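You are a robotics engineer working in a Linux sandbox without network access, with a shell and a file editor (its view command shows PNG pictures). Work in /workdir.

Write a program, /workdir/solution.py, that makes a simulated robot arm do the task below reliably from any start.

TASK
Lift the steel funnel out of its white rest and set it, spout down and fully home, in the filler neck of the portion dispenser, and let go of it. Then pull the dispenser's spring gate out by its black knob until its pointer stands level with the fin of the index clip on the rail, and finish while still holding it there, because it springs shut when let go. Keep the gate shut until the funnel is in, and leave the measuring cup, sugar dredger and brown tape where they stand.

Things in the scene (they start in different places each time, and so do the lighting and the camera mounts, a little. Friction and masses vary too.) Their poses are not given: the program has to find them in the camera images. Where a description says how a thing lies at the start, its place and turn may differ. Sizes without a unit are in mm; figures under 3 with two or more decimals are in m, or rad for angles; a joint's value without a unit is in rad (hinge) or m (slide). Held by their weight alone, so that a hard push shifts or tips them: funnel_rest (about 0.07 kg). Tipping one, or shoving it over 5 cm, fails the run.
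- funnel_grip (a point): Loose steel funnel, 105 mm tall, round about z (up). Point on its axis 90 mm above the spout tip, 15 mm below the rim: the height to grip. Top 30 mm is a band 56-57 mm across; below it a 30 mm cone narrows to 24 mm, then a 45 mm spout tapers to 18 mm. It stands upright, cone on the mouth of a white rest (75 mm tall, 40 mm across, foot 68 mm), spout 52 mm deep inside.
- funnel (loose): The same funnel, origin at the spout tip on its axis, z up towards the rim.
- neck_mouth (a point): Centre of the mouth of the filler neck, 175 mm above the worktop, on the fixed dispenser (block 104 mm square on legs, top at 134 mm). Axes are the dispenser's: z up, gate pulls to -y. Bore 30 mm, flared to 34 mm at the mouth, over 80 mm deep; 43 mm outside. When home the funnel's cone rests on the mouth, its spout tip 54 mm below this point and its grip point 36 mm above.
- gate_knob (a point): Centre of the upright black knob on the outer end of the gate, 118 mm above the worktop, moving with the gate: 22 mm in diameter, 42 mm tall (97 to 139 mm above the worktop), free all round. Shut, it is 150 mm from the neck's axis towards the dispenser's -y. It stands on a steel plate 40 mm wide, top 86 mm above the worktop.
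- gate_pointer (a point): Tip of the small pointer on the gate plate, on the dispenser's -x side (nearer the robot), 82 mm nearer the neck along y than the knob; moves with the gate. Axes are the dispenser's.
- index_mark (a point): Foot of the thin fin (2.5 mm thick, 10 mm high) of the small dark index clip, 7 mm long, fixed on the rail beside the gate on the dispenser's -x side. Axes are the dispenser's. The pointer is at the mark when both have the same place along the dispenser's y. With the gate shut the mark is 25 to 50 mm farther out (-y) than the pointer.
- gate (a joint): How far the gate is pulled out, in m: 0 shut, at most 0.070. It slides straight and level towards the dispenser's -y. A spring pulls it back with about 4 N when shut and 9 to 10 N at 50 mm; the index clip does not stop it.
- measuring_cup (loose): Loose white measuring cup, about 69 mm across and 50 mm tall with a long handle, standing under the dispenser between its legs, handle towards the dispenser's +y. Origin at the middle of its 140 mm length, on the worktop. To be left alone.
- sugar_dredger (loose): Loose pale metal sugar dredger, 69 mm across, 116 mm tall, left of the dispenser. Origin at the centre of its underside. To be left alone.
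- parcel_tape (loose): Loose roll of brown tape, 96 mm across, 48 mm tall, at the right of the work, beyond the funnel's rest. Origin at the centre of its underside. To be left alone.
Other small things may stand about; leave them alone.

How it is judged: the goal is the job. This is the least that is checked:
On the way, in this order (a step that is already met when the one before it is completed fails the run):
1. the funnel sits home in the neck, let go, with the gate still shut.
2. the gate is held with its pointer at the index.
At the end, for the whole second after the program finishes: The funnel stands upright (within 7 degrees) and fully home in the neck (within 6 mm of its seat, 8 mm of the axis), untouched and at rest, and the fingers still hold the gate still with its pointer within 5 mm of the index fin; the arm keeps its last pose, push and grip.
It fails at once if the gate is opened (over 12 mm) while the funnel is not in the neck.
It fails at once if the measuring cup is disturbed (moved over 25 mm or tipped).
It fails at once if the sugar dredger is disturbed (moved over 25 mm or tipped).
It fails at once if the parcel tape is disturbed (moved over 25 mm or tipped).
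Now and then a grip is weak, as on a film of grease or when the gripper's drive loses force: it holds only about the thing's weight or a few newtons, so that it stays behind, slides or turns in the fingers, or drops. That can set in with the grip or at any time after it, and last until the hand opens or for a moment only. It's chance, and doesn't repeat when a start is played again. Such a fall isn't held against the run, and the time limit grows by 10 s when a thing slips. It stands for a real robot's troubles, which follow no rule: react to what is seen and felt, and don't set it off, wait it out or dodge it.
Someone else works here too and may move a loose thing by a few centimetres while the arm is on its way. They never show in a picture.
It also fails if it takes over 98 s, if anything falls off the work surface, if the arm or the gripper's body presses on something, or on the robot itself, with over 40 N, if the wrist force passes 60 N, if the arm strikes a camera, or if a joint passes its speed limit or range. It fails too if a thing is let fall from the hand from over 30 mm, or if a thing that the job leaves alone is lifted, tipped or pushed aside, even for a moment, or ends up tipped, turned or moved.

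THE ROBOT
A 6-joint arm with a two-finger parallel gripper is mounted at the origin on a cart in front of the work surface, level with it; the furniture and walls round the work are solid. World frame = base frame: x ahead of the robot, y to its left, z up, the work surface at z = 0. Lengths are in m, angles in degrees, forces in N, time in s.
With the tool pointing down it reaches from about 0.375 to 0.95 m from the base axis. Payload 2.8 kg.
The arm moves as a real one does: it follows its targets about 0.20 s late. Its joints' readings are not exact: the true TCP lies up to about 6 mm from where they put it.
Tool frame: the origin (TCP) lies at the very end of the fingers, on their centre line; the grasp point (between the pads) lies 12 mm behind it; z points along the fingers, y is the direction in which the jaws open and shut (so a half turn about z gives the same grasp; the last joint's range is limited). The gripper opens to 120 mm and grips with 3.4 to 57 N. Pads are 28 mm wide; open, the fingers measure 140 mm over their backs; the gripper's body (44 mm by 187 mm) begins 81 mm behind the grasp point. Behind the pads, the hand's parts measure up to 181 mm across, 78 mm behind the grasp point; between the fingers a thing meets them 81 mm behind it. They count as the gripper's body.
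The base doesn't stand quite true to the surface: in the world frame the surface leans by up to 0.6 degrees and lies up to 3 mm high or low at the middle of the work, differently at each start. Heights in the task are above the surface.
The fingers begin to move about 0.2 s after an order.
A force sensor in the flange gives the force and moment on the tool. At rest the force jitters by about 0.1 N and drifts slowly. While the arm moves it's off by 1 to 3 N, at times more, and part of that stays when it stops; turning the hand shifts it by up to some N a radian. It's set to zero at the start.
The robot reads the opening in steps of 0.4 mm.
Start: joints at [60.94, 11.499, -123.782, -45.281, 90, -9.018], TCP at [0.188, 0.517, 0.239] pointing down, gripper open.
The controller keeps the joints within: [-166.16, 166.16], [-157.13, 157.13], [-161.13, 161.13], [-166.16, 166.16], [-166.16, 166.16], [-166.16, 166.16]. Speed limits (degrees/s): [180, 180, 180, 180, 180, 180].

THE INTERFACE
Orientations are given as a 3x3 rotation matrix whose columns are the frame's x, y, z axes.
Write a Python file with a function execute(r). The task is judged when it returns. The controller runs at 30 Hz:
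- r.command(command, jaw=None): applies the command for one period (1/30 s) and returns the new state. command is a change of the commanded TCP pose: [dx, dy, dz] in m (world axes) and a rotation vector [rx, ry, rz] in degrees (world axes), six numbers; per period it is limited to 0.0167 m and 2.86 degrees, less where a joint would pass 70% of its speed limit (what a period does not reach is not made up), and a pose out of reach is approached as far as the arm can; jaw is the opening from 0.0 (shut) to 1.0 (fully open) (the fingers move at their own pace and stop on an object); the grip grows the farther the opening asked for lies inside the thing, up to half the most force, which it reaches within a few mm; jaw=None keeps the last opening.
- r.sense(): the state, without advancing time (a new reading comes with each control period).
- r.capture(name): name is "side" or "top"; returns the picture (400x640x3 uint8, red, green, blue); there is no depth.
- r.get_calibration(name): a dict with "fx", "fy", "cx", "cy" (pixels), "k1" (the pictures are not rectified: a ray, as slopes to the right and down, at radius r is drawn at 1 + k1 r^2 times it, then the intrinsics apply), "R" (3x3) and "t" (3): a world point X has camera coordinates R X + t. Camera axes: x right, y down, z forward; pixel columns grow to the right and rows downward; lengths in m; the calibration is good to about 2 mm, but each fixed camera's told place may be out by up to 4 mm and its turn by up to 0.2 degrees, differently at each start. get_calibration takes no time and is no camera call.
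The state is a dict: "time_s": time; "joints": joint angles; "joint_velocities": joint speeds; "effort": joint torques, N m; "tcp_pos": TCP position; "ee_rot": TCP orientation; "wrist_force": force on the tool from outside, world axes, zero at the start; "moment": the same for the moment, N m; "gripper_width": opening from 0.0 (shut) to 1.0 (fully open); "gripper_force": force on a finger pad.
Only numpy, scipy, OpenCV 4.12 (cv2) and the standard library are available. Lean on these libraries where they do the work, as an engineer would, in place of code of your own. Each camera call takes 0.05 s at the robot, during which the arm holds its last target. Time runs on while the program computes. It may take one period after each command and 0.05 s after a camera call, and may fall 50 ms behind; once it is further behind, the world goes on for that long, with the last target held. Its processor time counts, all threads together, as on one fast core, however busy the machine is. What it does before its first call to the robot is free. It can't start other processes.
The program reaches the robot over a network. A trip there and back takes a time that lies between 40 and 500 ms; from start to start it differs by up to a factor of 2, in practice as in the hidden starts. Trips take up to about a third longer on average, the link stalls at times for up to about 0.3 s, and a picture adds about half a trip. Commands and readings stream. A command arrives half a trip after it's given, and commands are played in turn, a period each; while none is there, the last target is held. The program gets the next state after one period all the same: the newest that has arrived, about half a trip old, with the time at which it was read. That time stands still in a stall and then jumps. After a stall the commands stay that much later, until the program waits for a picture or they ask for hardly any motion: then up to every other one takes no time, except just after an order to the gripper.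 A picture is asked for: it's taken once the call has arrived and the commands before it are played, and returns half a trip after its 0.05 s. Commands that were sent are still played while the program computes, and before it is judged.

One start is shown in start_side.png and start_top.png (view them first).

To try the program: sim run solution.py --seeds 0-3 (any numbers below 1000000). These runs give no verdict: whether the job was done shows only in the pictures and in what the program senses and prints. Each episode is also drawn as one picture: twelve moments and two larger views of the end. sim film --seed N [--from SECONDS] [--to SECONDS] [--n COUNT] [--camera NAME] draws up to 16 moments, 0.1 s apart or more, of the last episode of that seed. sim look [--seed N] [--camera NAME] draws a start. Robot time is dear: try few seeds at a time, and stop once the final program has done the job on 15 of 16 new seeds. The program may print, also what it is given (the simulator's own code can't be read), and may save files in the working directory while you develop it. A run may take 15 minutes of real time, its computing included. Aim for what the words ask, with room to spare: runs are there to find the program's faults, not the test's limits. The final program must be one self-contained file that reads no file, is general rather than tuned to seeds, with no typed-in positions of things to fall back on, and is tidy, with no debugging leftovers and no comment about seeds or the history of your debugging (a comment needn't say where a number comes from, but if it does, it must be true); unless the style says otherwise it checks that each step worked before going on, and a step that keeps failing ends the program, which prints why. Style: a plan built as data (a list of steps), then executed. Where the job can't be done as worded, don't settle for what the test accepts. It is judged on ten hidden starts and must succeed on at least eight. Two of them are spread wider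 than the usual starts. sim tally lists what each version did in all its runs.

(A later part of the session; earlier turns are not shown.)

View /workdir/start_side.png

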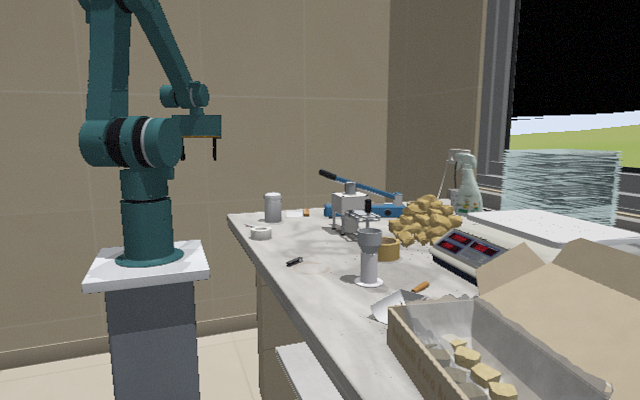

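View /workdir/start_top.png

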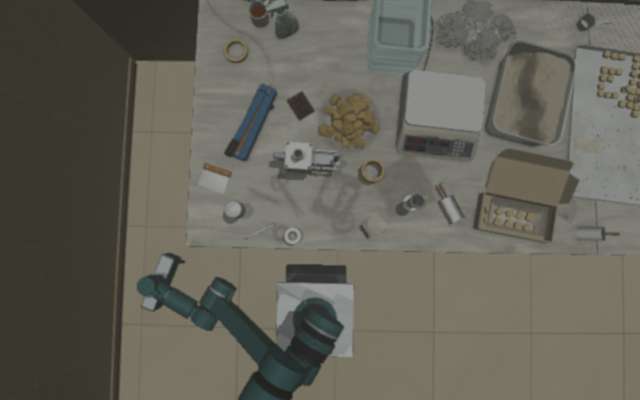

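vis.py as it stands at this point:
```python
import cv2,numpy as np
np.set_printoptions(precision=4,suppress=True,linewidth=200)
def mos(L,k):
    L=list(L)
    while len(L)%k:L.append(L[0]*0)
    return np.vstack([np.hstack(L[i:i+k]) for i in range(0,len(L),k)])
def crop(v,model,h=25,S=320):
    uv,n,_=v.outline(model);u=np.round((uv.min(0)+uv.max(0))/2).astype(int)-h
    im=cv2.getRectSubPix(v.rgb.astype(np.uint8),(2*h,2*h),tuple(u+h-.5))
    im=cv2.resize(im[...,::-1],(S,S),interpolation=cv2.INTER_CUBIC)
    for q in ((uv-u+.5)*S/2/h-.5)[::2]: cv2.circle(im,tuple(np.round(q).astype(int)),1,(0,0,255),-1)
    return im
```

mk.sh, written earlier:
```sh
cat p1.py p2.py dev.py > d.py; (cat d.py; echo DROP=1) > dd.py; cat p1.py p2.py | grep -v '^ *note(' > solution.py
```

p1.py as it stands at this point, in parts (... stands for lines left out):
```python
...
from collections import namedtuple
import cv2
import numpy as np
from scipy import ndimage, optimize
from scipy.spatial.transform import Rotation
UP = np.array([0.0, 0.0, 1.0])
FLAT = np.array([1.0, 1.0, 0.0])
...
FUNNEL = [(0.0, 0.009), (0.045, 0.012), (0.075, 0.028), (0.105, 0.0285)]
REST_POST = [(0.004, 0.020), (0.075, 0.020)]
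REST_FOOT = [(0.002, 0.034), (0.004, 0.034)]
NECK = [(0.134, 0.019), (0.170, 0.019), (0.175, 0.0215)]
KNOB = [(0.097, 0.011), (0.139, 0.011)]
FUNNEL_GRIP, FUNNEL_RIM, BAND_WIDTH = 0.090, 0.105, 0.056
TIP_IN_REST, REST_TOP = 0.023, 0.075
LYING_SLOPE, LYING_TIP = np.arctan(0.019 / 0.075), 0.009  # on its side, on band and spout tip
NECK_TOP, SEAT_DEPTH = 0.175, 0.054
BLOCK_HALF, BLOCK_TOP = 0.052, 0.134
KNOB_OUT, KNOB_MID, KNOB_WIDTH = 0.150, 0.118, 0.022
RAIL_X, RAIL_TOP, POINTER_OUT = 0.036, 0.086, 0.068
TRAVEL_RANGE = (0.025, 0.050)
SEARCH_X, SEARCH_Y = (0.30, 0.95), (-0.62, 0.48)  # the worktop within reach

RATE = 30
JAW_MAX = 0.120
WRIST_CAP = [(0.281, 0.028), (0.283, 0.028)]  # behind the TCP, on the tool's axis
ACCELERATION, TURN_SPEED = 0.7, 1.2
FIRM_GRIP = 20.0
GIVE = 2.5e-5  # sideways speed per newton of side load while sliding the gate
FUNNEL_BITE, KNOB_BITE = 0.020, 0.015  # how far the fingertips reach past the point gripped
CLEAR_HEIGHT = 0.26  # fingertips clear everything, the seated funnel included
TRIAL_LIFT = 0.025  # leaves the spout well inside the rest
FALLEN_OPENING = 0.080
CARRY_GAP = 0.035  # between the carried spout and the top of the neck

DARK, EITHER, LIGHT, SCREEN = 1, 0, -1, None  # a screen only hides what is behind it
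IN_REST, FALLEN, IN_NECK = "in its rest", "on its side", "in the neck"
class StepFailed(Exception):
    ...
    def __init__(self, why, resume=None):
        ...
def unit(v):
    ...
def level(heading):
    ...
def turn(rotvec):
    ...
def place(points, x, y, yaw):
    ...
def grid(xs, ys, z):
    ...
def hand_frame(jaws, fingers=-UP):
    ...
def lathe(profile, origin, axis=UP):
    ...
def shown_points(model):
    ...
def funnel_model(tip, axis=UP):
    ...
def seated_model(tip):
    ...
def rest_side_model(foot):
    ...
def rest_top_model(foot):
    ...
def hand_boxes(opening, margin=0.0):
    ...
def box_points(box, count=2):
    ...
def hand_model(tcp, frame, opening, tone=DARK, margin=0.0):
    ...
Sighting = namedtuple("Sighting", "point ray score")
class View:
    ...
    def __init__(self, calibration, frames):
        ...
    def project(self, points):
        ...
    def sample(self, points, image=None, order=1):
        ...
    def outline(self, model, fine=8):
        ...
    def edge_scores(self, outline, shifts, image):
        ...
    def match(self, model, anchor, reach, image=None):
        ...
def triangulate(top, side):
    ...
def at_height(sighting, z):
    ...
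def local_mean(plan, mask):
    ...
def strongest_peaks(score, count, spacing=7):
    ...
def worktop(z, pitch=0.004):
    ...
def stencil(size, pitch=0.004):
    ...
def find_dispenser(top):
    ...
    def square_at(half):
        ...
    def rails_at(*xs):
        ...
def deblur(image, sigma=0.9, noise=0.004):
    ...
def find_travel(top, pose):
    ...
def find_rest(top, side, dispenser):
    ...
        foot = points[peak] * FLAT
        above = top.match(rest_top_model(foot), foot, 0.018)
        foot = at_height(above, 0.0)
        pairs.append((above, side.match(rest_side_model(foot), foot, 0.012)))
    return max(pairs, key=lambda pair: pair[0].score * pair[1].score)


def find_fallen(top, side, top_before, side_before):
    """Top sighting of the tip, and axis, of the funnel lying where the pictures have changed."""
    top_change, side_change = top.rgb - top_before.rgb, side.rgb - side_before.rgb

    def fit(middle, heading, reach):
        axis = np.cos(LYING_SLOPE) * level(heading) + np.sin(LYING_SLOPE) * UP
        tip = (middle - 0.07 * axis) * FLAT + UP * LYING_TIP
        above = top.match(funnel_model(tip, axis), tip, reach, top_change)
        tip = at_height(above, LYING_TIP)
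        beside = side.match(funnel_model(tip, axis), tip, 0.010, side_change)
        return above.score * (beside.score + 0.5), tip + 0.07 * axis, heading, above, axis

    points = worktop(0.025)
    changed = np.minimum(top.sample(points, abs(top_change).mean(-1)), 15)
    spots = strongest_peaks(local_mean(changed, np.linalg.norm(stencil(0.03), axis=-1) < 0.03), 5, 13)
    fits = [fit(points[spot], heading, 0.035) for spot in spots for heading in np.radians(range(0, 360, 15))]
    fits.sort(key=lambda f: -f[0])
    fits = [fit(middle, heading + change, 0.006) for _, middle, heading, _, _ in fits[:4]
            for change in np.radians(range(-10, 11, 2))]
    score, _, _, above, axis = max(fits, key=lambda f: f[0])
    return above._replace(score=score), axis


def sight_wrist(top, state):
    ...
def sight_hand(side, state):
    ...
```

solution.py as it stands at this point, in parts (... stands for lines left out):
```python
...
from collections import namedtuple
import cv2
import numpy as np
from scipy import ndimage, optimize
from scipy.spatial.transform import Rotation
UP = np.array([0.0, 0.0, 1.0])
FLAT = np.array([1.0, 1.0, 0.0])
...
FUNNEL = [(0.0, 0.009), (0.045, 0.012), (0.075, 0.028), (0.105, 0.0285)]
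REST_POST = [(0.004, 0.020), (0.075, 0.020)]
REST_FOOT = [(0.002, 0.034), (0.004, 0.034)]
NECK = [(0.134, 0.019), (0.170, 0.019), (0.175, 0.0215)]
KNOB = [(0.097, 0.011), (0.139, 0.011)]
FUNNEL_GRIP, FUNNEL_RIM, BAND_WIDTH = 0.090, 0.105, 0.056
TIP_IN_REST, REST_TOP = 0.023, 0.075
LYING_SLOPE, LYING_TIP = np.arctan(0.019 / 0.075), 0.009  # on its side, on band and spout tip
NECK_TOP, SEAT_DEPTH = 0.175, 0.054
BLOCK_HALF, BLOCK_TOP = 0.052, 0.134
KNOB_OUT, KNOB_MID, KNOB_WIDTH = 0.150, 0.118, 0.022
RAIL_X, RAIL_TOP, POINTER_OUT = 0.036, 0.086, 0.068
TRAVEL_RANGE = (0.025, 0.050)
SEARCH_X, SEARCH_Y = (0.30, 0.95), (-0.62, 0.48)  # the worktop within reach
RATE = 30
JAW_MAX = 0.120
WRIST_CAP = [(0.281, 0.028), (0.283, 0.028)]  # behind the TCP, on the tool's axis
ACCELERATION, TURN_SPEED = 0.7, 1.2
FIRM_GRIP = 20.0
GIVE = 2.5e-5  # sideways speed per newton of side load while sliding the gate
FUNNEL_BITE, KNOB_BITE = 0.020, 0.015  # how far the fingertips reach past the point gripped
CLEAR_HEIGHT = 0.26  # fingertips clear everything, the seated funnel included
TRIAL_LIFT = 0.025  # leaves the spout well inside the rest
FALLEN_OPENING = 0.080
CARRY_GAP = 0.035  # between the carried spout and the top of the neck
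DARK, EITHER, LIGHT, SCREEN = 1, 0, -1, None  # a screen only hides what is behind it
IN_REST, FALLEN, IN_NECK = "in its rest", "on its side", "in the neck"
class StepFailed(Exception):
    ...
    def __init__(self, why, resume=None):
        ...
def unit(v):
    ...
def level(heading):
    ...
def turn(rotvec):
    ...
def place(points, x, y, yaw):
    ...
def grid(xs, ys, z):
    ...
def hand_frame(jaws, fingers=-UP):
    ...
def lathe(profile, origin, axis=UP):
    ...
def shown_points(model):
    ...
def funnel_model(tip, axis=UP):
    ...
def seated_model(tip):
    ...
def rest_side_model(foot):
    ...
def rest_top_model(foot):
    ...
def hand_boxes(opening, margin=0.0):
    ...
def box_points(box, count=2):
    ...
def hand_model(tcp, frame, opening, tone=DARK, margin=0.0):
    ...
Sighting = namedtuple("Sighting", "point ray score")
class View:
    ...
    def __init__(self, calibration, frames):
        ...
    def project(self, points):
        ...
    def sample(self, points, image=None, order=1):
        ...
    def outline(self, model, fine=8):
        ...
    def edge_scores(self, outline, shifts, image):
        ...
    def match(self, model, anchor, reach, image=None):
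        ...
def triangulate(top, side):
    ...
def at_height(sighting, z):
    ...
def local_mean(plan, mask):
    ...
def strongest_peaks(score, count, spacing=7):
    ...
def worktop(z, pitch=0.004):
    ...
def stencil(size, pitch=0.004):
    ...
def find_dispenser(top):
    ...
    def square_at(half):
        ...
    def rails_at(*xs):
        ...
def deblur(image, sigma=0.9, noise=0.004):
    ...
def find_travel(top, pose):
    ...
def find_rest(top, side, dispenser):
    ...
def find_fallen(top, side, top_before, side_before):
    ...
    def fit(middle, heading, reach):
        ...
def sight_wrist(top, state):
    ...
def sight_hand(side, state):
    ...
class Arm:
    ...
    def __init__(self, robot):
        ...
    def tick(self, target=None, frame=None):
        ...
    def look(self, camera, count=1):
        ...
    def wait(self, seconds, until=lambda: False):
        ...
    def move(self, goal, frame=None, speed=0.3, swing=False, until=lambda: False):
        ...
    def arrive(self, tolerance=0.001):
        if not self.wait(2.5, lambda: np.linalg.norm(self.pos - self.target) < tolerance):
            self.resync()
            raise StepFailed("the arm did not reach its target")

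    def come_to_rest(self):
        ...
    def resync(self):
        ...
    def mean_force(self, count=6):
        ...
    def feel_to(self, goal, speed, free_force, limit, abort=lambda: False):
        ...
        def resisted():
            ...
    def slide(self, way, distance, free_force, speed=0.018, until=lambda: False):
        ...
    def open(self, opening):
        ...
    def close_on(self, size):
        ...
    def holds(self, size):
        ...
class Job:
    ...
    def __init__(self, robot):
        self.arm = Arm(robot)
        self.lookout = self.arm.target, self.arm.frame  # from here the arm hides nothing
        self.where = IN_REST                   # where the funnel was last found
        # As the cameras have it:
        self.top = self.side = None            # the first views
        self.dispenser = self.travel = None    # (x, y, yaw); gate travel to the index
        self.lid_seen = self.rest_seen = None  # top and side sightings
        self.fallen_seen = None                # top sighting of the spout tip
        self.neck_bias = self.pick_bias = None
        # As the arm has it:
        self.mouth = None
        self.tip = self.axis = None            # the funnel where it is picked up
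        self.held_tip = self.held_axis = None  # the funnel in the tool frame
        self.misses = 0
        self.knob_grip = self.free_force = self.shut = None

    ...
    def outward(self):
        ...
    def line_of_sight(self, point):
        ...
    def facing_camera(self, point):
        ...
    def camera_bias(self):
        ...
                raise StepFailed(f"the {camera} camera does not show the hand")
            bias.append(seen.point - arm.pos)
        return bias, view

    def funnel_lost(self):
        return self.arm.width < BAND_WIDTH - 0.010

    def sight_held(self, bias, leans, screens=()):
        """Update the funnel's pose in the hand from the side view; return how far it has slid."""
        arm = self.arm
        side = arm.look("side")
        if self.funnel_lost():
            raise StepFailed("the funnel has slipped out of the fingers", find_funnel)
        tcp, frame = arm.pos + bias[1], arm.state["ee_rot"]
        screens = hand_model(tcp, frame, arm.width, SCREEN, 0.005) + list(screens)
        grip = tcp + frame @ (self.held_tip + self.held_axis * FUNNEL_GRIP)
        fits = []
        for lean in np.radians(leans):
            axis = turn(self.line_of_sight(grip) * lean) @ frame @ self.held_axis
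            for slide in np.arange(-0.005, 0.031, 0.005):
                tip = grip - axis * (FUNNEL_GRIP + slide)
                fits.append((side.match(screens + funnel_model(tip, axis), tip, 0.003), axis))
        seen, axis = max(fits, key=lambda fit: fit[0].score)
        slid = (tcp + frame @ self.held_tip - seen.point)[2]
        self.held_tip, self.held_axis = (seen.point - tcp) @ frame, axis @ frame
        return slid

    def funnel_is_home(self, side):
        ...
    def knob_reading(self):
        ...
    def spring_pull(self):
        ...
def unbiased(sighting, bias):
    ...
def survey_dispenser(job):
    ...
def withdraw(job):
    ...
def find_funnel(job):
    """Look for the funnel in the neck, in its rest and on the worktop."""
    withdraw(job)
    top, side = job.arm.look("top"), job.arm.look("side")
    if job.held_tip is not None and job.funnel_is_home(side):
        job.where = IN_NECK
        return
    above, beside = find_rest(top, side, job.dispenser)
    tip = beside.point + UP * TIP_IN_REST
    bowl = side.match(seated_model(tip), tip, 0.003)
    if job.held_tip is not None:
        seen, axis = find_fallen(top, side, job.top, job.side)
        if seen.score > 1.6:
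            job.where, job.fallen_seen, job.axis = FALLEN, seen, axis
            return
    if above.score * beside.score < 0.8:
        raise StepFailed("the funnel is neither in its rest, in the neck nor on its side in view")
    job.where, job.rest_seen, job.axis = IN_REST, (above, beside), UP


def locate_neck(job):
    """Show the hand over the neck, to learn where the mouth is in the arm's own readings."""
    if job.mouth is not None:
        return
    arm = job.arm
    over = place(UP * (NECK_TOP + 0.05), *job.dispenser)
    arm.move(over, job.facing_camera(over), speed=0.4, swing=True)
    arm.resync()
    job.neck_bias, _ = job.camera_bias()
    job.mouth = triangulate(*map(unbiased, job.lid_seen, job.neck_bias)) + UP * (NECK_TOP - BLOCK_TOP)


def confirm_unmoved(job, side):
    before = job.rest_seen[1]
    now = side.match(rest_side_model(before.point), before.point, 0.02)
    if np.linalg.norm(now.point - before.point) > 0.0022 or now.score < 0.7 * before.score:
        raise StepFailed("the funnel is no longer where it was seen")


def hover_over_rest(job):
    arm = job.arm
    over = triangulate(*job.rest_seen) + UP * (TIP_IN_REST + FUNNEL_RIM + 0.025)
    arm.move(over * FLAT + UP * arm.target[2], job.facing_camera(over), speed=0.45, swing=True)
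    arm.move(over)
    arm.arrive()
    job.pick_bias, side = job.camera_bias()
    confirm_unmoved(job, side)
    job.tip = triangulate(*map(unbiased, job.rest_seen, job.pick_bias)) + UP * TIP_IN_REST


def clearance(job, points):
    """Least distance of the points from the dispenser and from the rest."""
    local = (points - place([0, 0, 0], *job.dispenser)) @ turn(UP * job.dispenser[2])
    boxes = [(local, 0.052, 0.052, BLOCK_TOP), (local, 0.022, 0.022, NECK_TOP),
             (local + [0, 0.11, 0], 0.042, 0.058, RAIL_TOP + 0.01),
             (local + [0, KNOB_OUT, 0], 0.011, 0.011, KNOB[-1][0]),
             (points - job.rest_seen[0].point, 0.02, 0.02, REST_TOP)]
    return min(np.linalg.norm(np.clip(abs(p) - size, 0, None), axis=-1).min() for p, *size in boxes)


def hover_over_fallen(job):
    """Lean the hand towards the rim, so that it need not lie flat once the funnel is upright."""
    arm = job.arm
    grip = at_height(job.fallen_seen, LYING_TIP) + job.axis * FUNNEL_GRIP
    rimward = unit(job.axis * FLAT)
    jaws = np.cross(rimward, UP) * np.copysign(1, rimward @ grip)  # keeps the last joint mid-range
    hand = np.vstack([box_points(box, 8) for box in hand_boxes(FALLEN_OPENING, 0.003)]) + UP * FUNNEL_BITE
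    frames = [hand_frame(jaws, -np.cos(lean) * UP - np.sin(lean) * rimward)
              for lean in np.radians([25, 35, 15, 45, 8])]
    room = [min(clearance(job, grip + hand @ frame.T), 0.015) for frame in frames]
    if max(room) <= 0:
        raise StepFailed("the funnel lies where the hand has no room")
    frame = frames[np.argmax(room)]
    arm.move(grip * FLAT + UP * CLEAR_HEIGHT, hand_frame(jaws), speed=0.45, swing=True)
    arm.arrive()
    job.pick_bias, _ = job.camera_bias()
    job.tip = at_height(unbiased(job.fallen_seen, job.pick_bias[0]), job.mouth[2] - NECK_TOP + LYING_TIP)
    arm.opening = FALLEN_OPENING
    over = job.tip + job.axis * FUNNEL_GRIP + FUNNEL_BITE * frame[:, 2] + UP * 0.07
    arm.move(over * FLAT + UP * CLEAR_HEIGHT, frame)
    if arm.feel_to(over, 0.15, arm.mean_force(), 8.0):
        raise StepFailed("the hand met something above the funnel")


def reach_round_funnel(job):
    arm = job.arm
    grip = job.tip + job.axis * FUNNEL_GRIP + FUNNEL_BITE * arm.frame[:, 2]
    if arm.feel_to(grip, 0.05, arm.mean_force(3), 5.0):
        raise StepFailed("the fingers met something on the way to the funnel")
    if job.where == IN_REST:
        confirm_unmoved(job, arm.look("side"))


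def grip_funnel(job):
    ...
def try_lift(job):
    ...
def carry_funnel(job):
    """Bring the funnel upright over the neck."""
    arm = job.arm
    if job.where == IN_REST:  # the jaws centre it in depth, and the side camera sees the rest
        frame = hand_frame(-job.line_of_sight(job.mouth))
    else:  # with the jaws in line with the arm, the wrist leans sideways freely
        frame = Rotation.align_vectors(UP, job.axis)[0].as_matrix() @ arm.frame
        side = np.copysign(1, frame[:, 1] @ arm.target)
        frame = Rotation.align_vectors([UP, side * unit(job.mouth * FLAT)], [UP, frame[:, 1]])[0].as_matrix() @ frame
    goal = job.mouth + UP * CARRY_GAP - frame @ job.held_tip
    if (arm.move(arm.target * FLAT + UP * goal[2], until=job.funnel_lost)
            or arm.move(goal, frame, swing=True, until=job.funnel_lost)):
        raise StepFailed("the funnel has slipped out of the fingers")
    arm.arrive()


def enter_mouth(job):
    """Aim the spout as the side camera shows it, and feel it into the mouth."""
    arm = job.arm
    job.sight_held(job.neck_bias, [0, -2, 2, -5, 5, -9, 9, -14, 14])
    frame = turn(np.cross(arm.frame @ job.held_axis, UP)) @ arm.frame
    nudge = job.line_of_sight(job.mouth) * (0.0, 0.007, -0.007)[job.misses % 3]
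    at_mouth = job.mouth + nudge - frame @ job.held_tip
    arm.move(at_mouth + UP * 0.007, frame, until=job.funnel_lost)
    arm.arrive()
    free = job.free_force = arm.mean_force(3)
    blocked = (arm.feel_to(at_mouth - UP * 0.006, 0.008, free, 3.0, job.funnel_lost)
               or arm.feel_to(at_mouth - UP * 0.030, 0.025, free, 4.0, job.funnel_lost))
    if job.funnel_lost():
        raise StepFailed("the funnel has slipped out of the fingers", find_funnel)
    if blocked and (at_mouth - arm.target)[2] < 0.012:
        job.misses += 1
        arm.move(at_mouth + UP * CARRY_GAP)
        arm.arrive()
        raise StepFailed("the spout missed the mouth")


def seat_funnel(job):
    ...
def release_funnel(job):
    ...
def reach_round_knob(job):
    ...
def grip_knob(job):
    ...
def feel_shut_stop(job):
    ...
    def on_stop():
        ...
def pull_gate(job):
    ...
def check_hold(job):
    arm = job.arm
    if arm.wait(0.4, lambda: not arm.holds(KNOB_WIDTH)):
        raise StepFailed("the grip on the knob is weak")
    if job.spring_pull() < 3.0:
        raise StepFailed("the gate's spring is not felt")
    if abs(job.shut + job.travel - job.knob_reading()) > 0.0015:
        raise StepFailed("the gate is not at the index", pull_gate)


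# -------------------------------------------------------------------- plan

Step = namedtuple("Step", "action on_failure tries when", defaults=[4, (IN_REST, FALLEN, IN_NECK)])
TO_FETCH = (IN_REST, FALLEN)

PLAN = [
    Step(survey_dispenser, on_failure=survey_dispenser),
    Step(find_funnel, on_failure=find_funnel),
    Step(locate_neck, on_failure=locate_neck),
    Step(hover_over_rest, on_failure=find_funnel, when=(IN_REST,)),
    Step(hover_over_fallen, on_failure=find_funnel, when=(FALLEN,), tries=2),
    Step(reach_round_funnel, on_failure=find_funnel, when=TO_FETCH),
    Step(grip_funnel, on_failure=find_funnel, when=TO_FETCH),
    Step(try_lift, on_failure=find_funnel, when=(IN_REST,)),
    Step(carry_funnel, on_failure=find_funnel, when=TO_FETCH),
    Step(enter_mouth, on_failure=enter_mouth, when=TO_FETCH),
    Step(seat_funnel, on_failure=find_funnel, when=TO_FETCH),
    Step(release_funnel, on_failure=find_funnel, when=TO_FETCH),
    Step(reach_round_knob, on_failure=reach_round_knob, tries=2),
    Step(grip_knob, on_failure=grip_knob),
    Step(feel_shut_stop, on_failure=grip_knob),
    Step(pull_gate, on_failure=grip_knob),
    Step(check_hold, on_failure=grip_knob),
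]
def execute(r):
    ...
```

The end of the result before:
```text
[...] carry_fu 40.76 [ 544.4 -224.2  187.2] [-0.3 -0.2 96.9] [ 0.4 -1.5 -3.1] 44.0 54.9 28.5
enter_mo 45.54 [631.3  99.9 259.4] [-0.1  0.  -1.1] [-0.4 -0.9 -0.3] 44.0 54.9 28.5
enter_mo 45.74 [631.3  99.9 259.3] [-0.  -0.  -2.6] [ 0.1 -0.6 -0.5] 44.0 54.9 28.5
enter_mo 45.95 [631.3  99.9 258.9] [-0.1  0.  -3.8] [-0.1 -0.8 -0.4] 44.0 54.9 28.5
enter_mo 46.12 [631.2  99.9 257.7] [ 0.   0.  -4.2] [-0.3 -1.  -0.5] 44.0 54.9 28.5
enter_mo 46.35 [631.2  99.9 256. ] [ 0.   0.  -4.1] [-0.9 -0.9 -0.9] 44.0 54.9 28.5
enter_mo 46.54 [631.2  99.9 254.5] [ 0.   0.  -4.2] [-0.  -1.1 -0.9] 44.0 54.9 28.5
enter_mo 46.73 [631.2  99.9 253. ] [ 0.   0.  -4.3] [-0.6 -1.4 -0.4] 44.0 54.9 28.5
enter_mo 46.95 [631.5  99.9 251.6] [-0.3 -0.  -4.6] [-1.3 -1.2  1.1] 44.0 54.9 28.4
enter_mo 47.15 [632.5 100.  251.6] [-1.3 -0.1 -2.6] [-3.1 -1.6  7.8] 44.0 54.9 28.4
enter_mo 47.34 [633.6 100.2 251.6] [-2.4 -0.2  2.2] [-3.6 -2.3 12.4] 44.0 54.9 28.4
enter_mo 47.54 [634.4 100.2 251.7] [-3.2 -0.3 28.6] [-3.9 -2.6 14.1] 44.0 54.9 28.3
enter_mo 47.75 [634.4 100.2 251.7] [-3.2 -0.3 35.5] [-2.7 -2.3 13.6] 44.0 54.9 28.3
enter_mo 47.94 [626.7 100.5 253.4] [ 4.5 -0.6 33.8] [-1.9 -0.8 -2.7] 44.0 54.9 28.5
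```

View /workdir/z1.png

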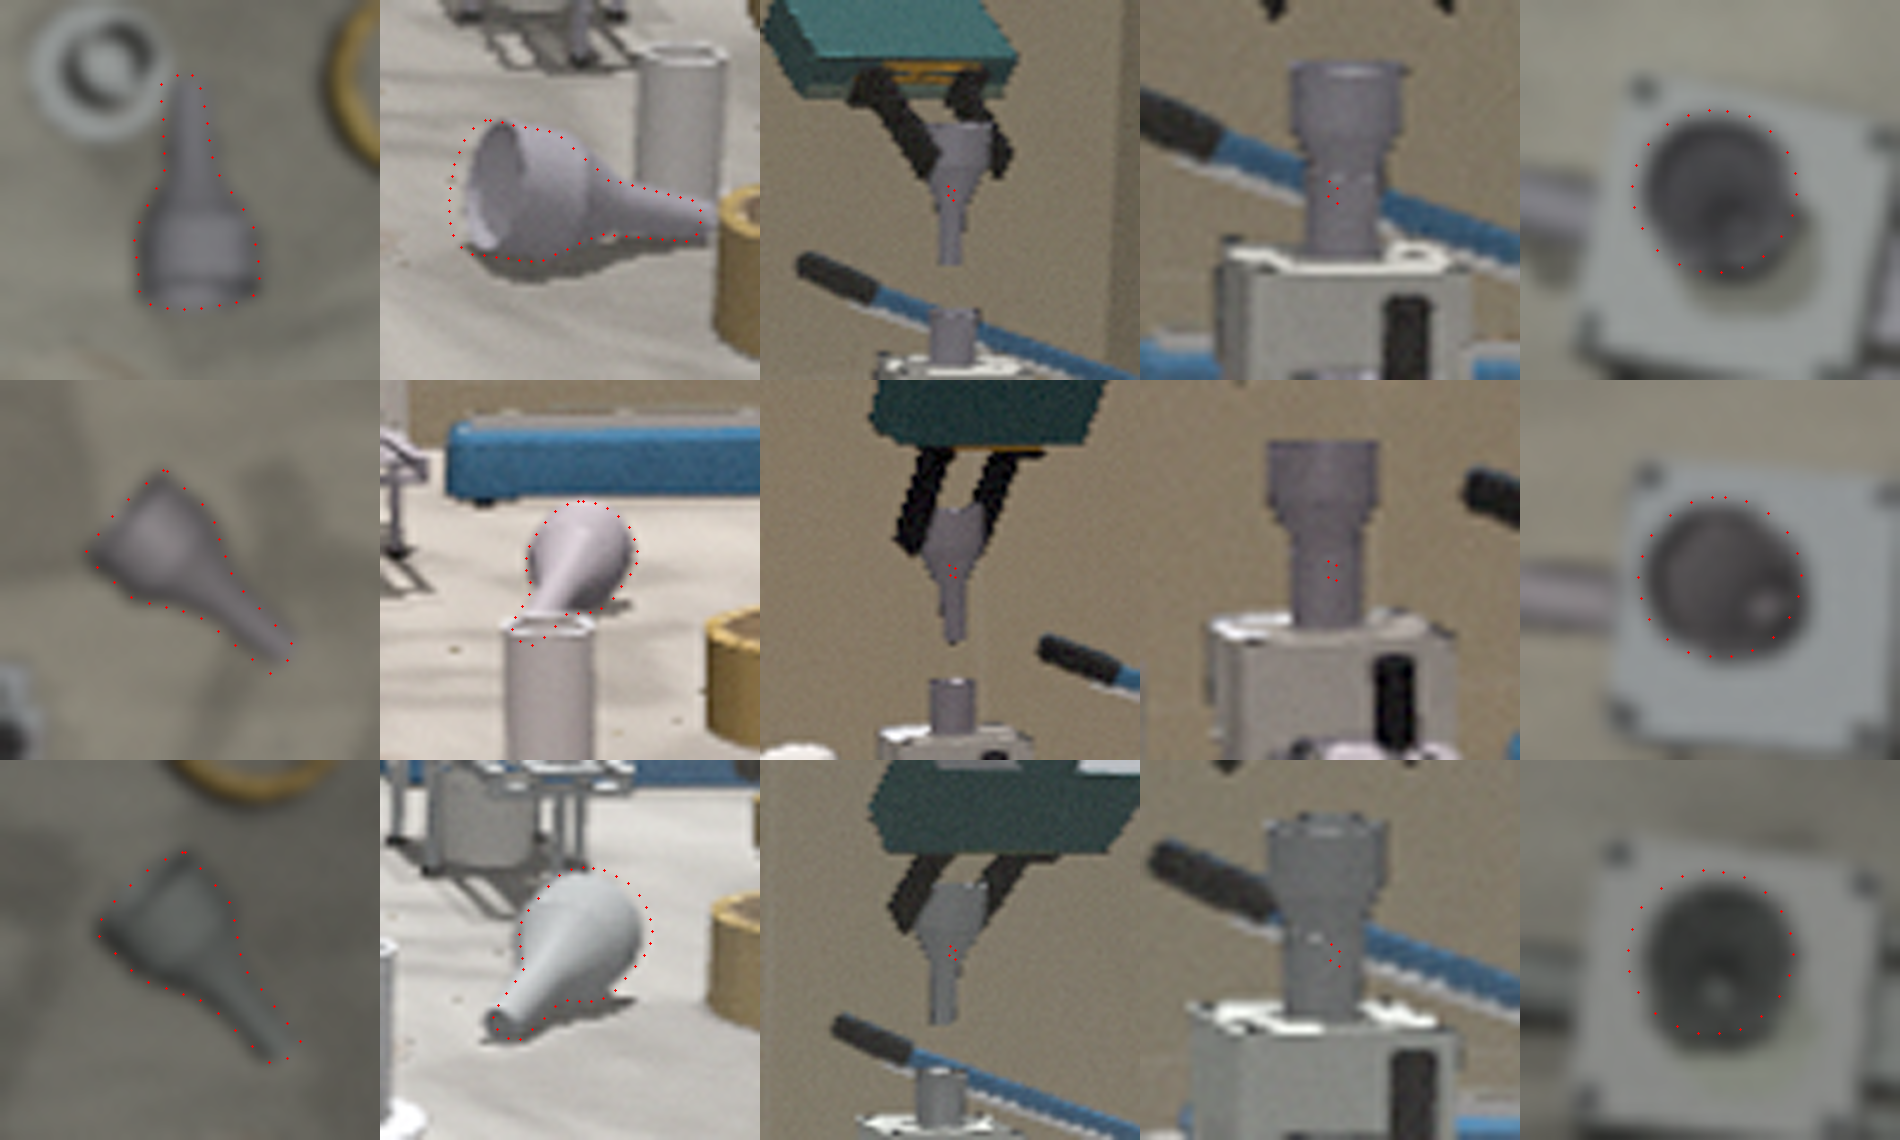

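```bash
cd /workdir; python3 - <<'E'
def rep(s,a,b):
    assert s.count(a)==1,a
    return s.replace(a,b)
s=open('p1.py').read()
s=rep(s,"GIVE = 2.5e-5","GIVE = 5e-5")
s=rep(s,'''def find_fallen(''','''def brown(view):
    """1 where the picture shows the tape or other brown things, else 0."""
    red, _, blue = np.moveaxis(view.rgb, -1, 0)
    return (blue < 0.62 * red).astype(np.float32)


def find_fallen(''')
s=rep(s,'''side.rgb - side_before.rgb
''','''side.rgb - side_before.rgb
    not_steel = np.maximum(brown(top), brown(top_before))
''')
s=rep(s,'''        return above.score * (beside.score + 0.5), tip''','''        steel = 1 - top.sample(shown_points(funnel_model(tip, axis)), not_steel).mean()
        return above.score * (beside.score + 0.5) * steel ** 3, tip''')
s=rep(s,"abs(top_change).mean(-1)), 15)","abs(top_change).mean(-1) * (1 - not_steel)), 15)")
open('p1.py','w').write(s)
s=open('p2.py').read()
s=rep(s,'''        if not self.wait(2.5, lambda: np.linalg.norm(self.pos - self.target) < tolerance):
            self.resync()
''','''        self.wait(2.5, lambda: np.linalg.norm(self.pos - self.target) < tolerance)
        if np.linalg.norm(self.pos - self.target) > tolerance + 0.003:
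            self.resync()
''')
a=s.index("    tip = beside.point + UP * TIP_IN_REST\n");b=s.index("def locate_neck")
s=s[:a]+'''    likeness = above.score * beside.score
    note(above.point, above.score, beside.score)
    if likeness > (1.0 if handled else 0.7):
        if job.rest_seen and np.linalg.norm(above.point - job.rest_seen[0].point) < 0.004:
            job.drift_limit += 0.002  # it is where it was, so the side view alone was too wary
        job.where, job.rest_seen, job.axis = IN_REST, (above, beside), UP
        return
    if not handled:
        raise StepFailed("the funnel is not to be seen")
    seen, axis = find_fallen(top, side, job.top, job.side)
    note(seen.point, axis, seen.score)
    if seen.score < 0.9:
        raise StepFailed("the funnel is not in the neck, in its rest or on its side in view")
    later = job.arm.look("top")
    if top.sample(shown_points(funnel_model(seen.point, axis)), abs(later.grey - top.grey)).mean() > 4:
        raise StepFailed("the funnel is still rolling")
    job.where, job.fallen_seen, job.axis = FALLEN, seen, axis


'''+s[b:]
s=rep(s,"    if job.held_tip is not None and job.funnel_is_home(side):","    handled = job.held_tip is not None\n    if handled and job.funnel_is_home(side):")
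s=rep(s,"> 0.0022 or now.score < 0.7 * before.score","> job.drift_limit or now.score < 0.6 * before.score")
s=rep(s,"        self.neck_bias = self.pick_bias = None\n","        self.neck_bias = self.pick_bias = None  # see camera_bias\n        self.drift_limit = 0.0022              # more drift in the side view means it was moved\n")
s=rep(s,"        self.mouth = None\n","        self.mouth = self.rest_foot = None\n")
s=rep(s,"    job.tip = triangulate(*map(unbiased, job.rest_seen, job.pick_bias)) + UP * TIP_IN_REST","    job.rest_foot = triangulate(*map(unbiased, job.rest_seen, job.pick_bias))\n    job.tip = job.rest_foot + UP * TIP_IN_REST")
s=rep(s,"    job.tip = at_height(unbiased(job.fallen_seen, job.pick_bias[0]), job.mouth[2] - NECK_TOP + LYING_TIP)","""    known = np.array([job.rest_foot, job.mouth - UP * NECK_TOP])
    floor = np.average(known[:, 2], weights=1 / np.linalg.norm(known - grip, axis=1))
    job.tip = at_height(unbiased(job.fallen_seen, job.pick_bias[0]), floor + LYING_TIP)""")
s=rep(s,'''from the dispenser and from the rest."""''','''from the dispenser and the rest; 0 on the brown tape."""
    if job.top.sample(points[points[:, 2] < TAPE_TOP], job.clutter).any():
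        return 0.0''')
s=rep(s,"job.where, job.fallen_seen, job.axis = FALLEN, seen, axis","job.where, job.fallen_seen, job.axis, job.clutter = FALLEN, seen, axis, brown(top)")
s=rep(s,"self.fallen_seen = None                # top sighting of the spout tip","self.fallen_seen = self.clutter = None  # top sighting of the spout tip; brown pixels")
s=rep(s,"if arm.feel_to(grip, 0.05, arm.mean_force(3), 5.0):","if arm.feel_to(grip, 0.05 if job.where == IN_REST else 0.03, arm.mean_force(3), 5.0):")
a=s.index("        frame = Rotation.align_vectors(UP, job.axis)");b=s.index("    goal = job.mouth + UP * CARRY_GAP")
s=s[:a]+'''        frame = job.upright_frame()
        jaws = unit(job.mouth * FLAT) * np.copysign(1, frame[:, 1] @ arm.target)
        frame = Rotation.align_vectors([UP, jaws], [UP, frame[:, 1]])[0].as_matrix() @ frame
'''+s[b:]
s=rep(s,"    frame = turn(np.cross(arm.frame @ job.held_axis, UP)) @ arm.frame","    frame = job.upright_frame()")
s=rep(s,"and the side camera sees the rest","and the side camera sees it across")
s=rep(s,'''    def sight_held(''','''    def require_funnel(self):
        if self.funnel_lost():
            raise StepFailed("the funnel has slipped out of the fingers", find_funnel)

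    def upright_frame(self):
        """The nearest orientation of the hand in which the held funnel is upright."""
        return Rotation.align_vectors(UP, self.arm.frame @ self.held_axis)[0].as_matrix() @ self.arm.frame

    def sight_held(''')
s=rep(s,'''arm.look("side")
        if self.funnel_lost():
            raise StepFailed("the funnel has slipped out of the fingers", find_funnel)
''','''arm.look("side")
        self.require_funnel()
''')
s=rep(s,'''    if (arm.move(arm.target * FLAT + UP * goal[2], until=job.funnel_lost)
            or arm.move(goal, frame, swing=True, until=job.funnel_lost)):
        raise StepFailed("the funnel has slipped out of the fingers")
''','''    arm.move(arm.target * FLAT + UP * goal[2], until=job.funnel_lost)
    job.require_funnel()
    arm.move(goal, frame, swing=True, until=job.funnel_lost)
    job.require_funnel()
''')
import re
s=re.sub(r'if job.funnel_lost\(\):\n +raise StepFailed\("the funnel has slipped out of the fingers"(, find_funnel)?\)','job.require_funnel()',s)
s=rep(s,'''        seen, axis = max(fits, key=lambda fit: fit[0].score)
''','''        seen, axis, _ = max(fits, key=lambda fit: fit[0].score * (1 - 0.7 * abs(fit[2])))
        if seen.score < 0.55:
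            raise StepFailed("the side camera does not show the funnel in the fingers")
''')
s=rep(s,"tip, 0.003), axis))","tip, 0.003), axis, lean))")
s=rep(s,"Step(carry_funnel, on_failure=find_funnel","Step(carry_funnel, on_failure=carry_funnel")
s=rep(s,"Step(find_funnel, on_failure=find_funnel)","Step(find_funnel, on_failure=find_funnel, tries=8)")
open('p2.py','w').write(s)
E
sed -i 's/^TIP_IN_REST, REST_TOP = .*/TIP_IN_REST, REST_TOP, TAPE_TOP = 0.023, 0.075, 0.048/' p1.py; sh mk.sh
time (for i in $(seq 100 129); do sim look --seed $i --camera top >/dev/null; done)
cat > t.py <<'E'
import pickle,glob
from p1 import *
from vis import *
cal=pickle.load(open('data/c02_8152.pkl','rb'))['cal']['top'];L=[]
for i in range(100,130):
    v=View(cal,[cv2.imread('pics/look_%d.png'%i)[...,::-1]])
    try:P=find_dispenser(v);tr=0;tr=find_travel(v,P)
    except StepFailed as e:print(e)
    print(i,P,round(tr,4))
    im=v.sample(place(grid(.06-np.arange(300)/2500,-.03-np.arange(360)/2500,.087),*P),deblur(v.grey),order=3)
    im=cv2.cvtColor((im*1.5).clip(0,255).astype(np.uint8),8)
    im[270:,int((tr+.038)*2500)]=(0,0,255);im[240,:20]=(0,0,255);cv2.putText(im,str(i),(3,14),0,.5,(0,0,255));L.append(im)
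cv2.imwrite('z2.png',mos(L,5))
E
python3 t.py
```

View /workdir/z2.png

```text

real	1m44.725s
user	0m0.827s
sys	0m0.288s
[ WARN:0@0.384] global loadsave.cpp:275 findDecoder imread_('pics/look_100.png'): can't open/read file: check file path/integrity
Traceback (most recent call last):
  File "/workdir/t.py", line 6, in <module>
    v=View(cal,[cv2.imread('pics/look_%d.png'%i)[...,::-1]])
                ~~~~~~~~~~~~~~~~~~~~~~~~~~~~~~~~^^^^^^^^^^
TypeError: 'NoneType' object is not subscriptable
```

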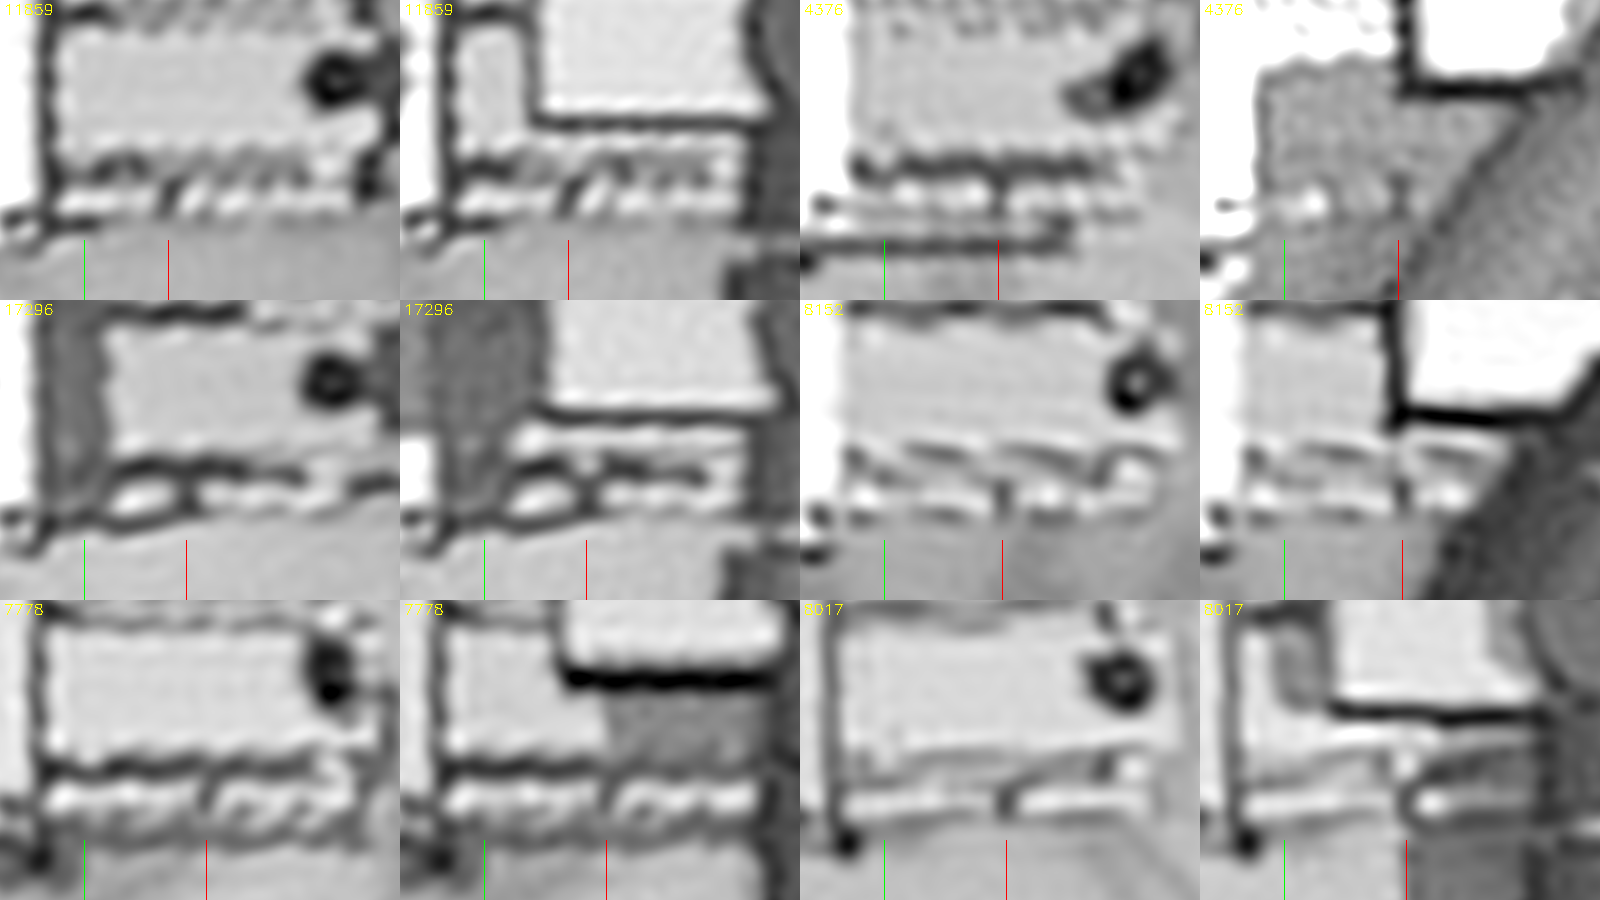

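```bash
cd /workdir; ls pics | grep look | tr '\n' ' '; sed -i "s/for i in range(100,130):/for i in sorted(int(f[10:-4]) for f in glob.glob('pics\/look_*'))[-30:]:/" t.py; python3 t.py
```

View /workdir/z2.png

```text
look_1.png look_10.png look_11.png look_12.png look_13.png look_14.png look_15.png look_16.png look_17.png look_18.png look_19.png look_2.png look_20.png look_21.png look_22.png look_23.png look_24.png look_25.png look_26.png look_27.png look_28.png look_29.png look_3.png look_30.png look_31.png look_32.png look_4.png look_5.png look_6.png look_7.png look_8.png look_9.png 3 [ 0.6433  0.0464 -0.2908] 0.035
4 [0.5614 0.1152 0.0788] 0.025
5 [ 0.6096  0.0795 -0.0702] 0.0383
6 [0.4427 0.0138 0.2828] 0.0457
7 [ 0.5654  0.1445 -0.2203] 0.034
8 [0.5873 0.2003 0.0714] 0.0461
9 [ 0.6138  0.1468 -0.014 ] 0.0474
10 [0.4897 0.1042 0.2154] 0.0493
11 [ 0.5475  0.2273 -0.0955] 0.0497
12 [ 0.5245  0.0582 -0.1041] 0.0468
13 [0.6514 0.0703 0.012 ] 0.0273
14 [ 0.4137 -0.0275  0.1719] 0.0474
15 [ 0.5367  0.1533 -0.2988] 0.0384
16 [0.633  0.1548 0.0945] 0.025
17 [ 0.5522 -0.0399  0.1648] 0.0341
18 [0.4823 0.0976 0.164 ] 0.05
19 [0.5602 0.2359 0.3263] 0.0351
20 [ 0.5286  0.127  -0.0877] 0.0428
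21 [ 0.4698  0.2775 -0.1829] 0.049
22 [ 0.5947  0.1899 -0.191 ] 0.05
23 [0.4892 0.0615 0.1553] 0.0351
24 [0.6453 0.0736 0.0877] 0.0295
25 [ 0.5345  0.0561 -0.1425] 0.0367
26 [ 0.6409  0.1563 -0.204 ] 0.0287
27 [0.5741 0.0724 0.2133] 0.0264
28 [ 0.6551  0.1009 -0.1962] 0.0304
29 [0.521  0.1165 0.3924] 0.0457
30 [0.6191 0.066  0.3264] 0.0365
31 [ 0.4901  0.0343 -0.0006] 0.0358
32 [0.6063 0.1696 0.2892] 0.031
```

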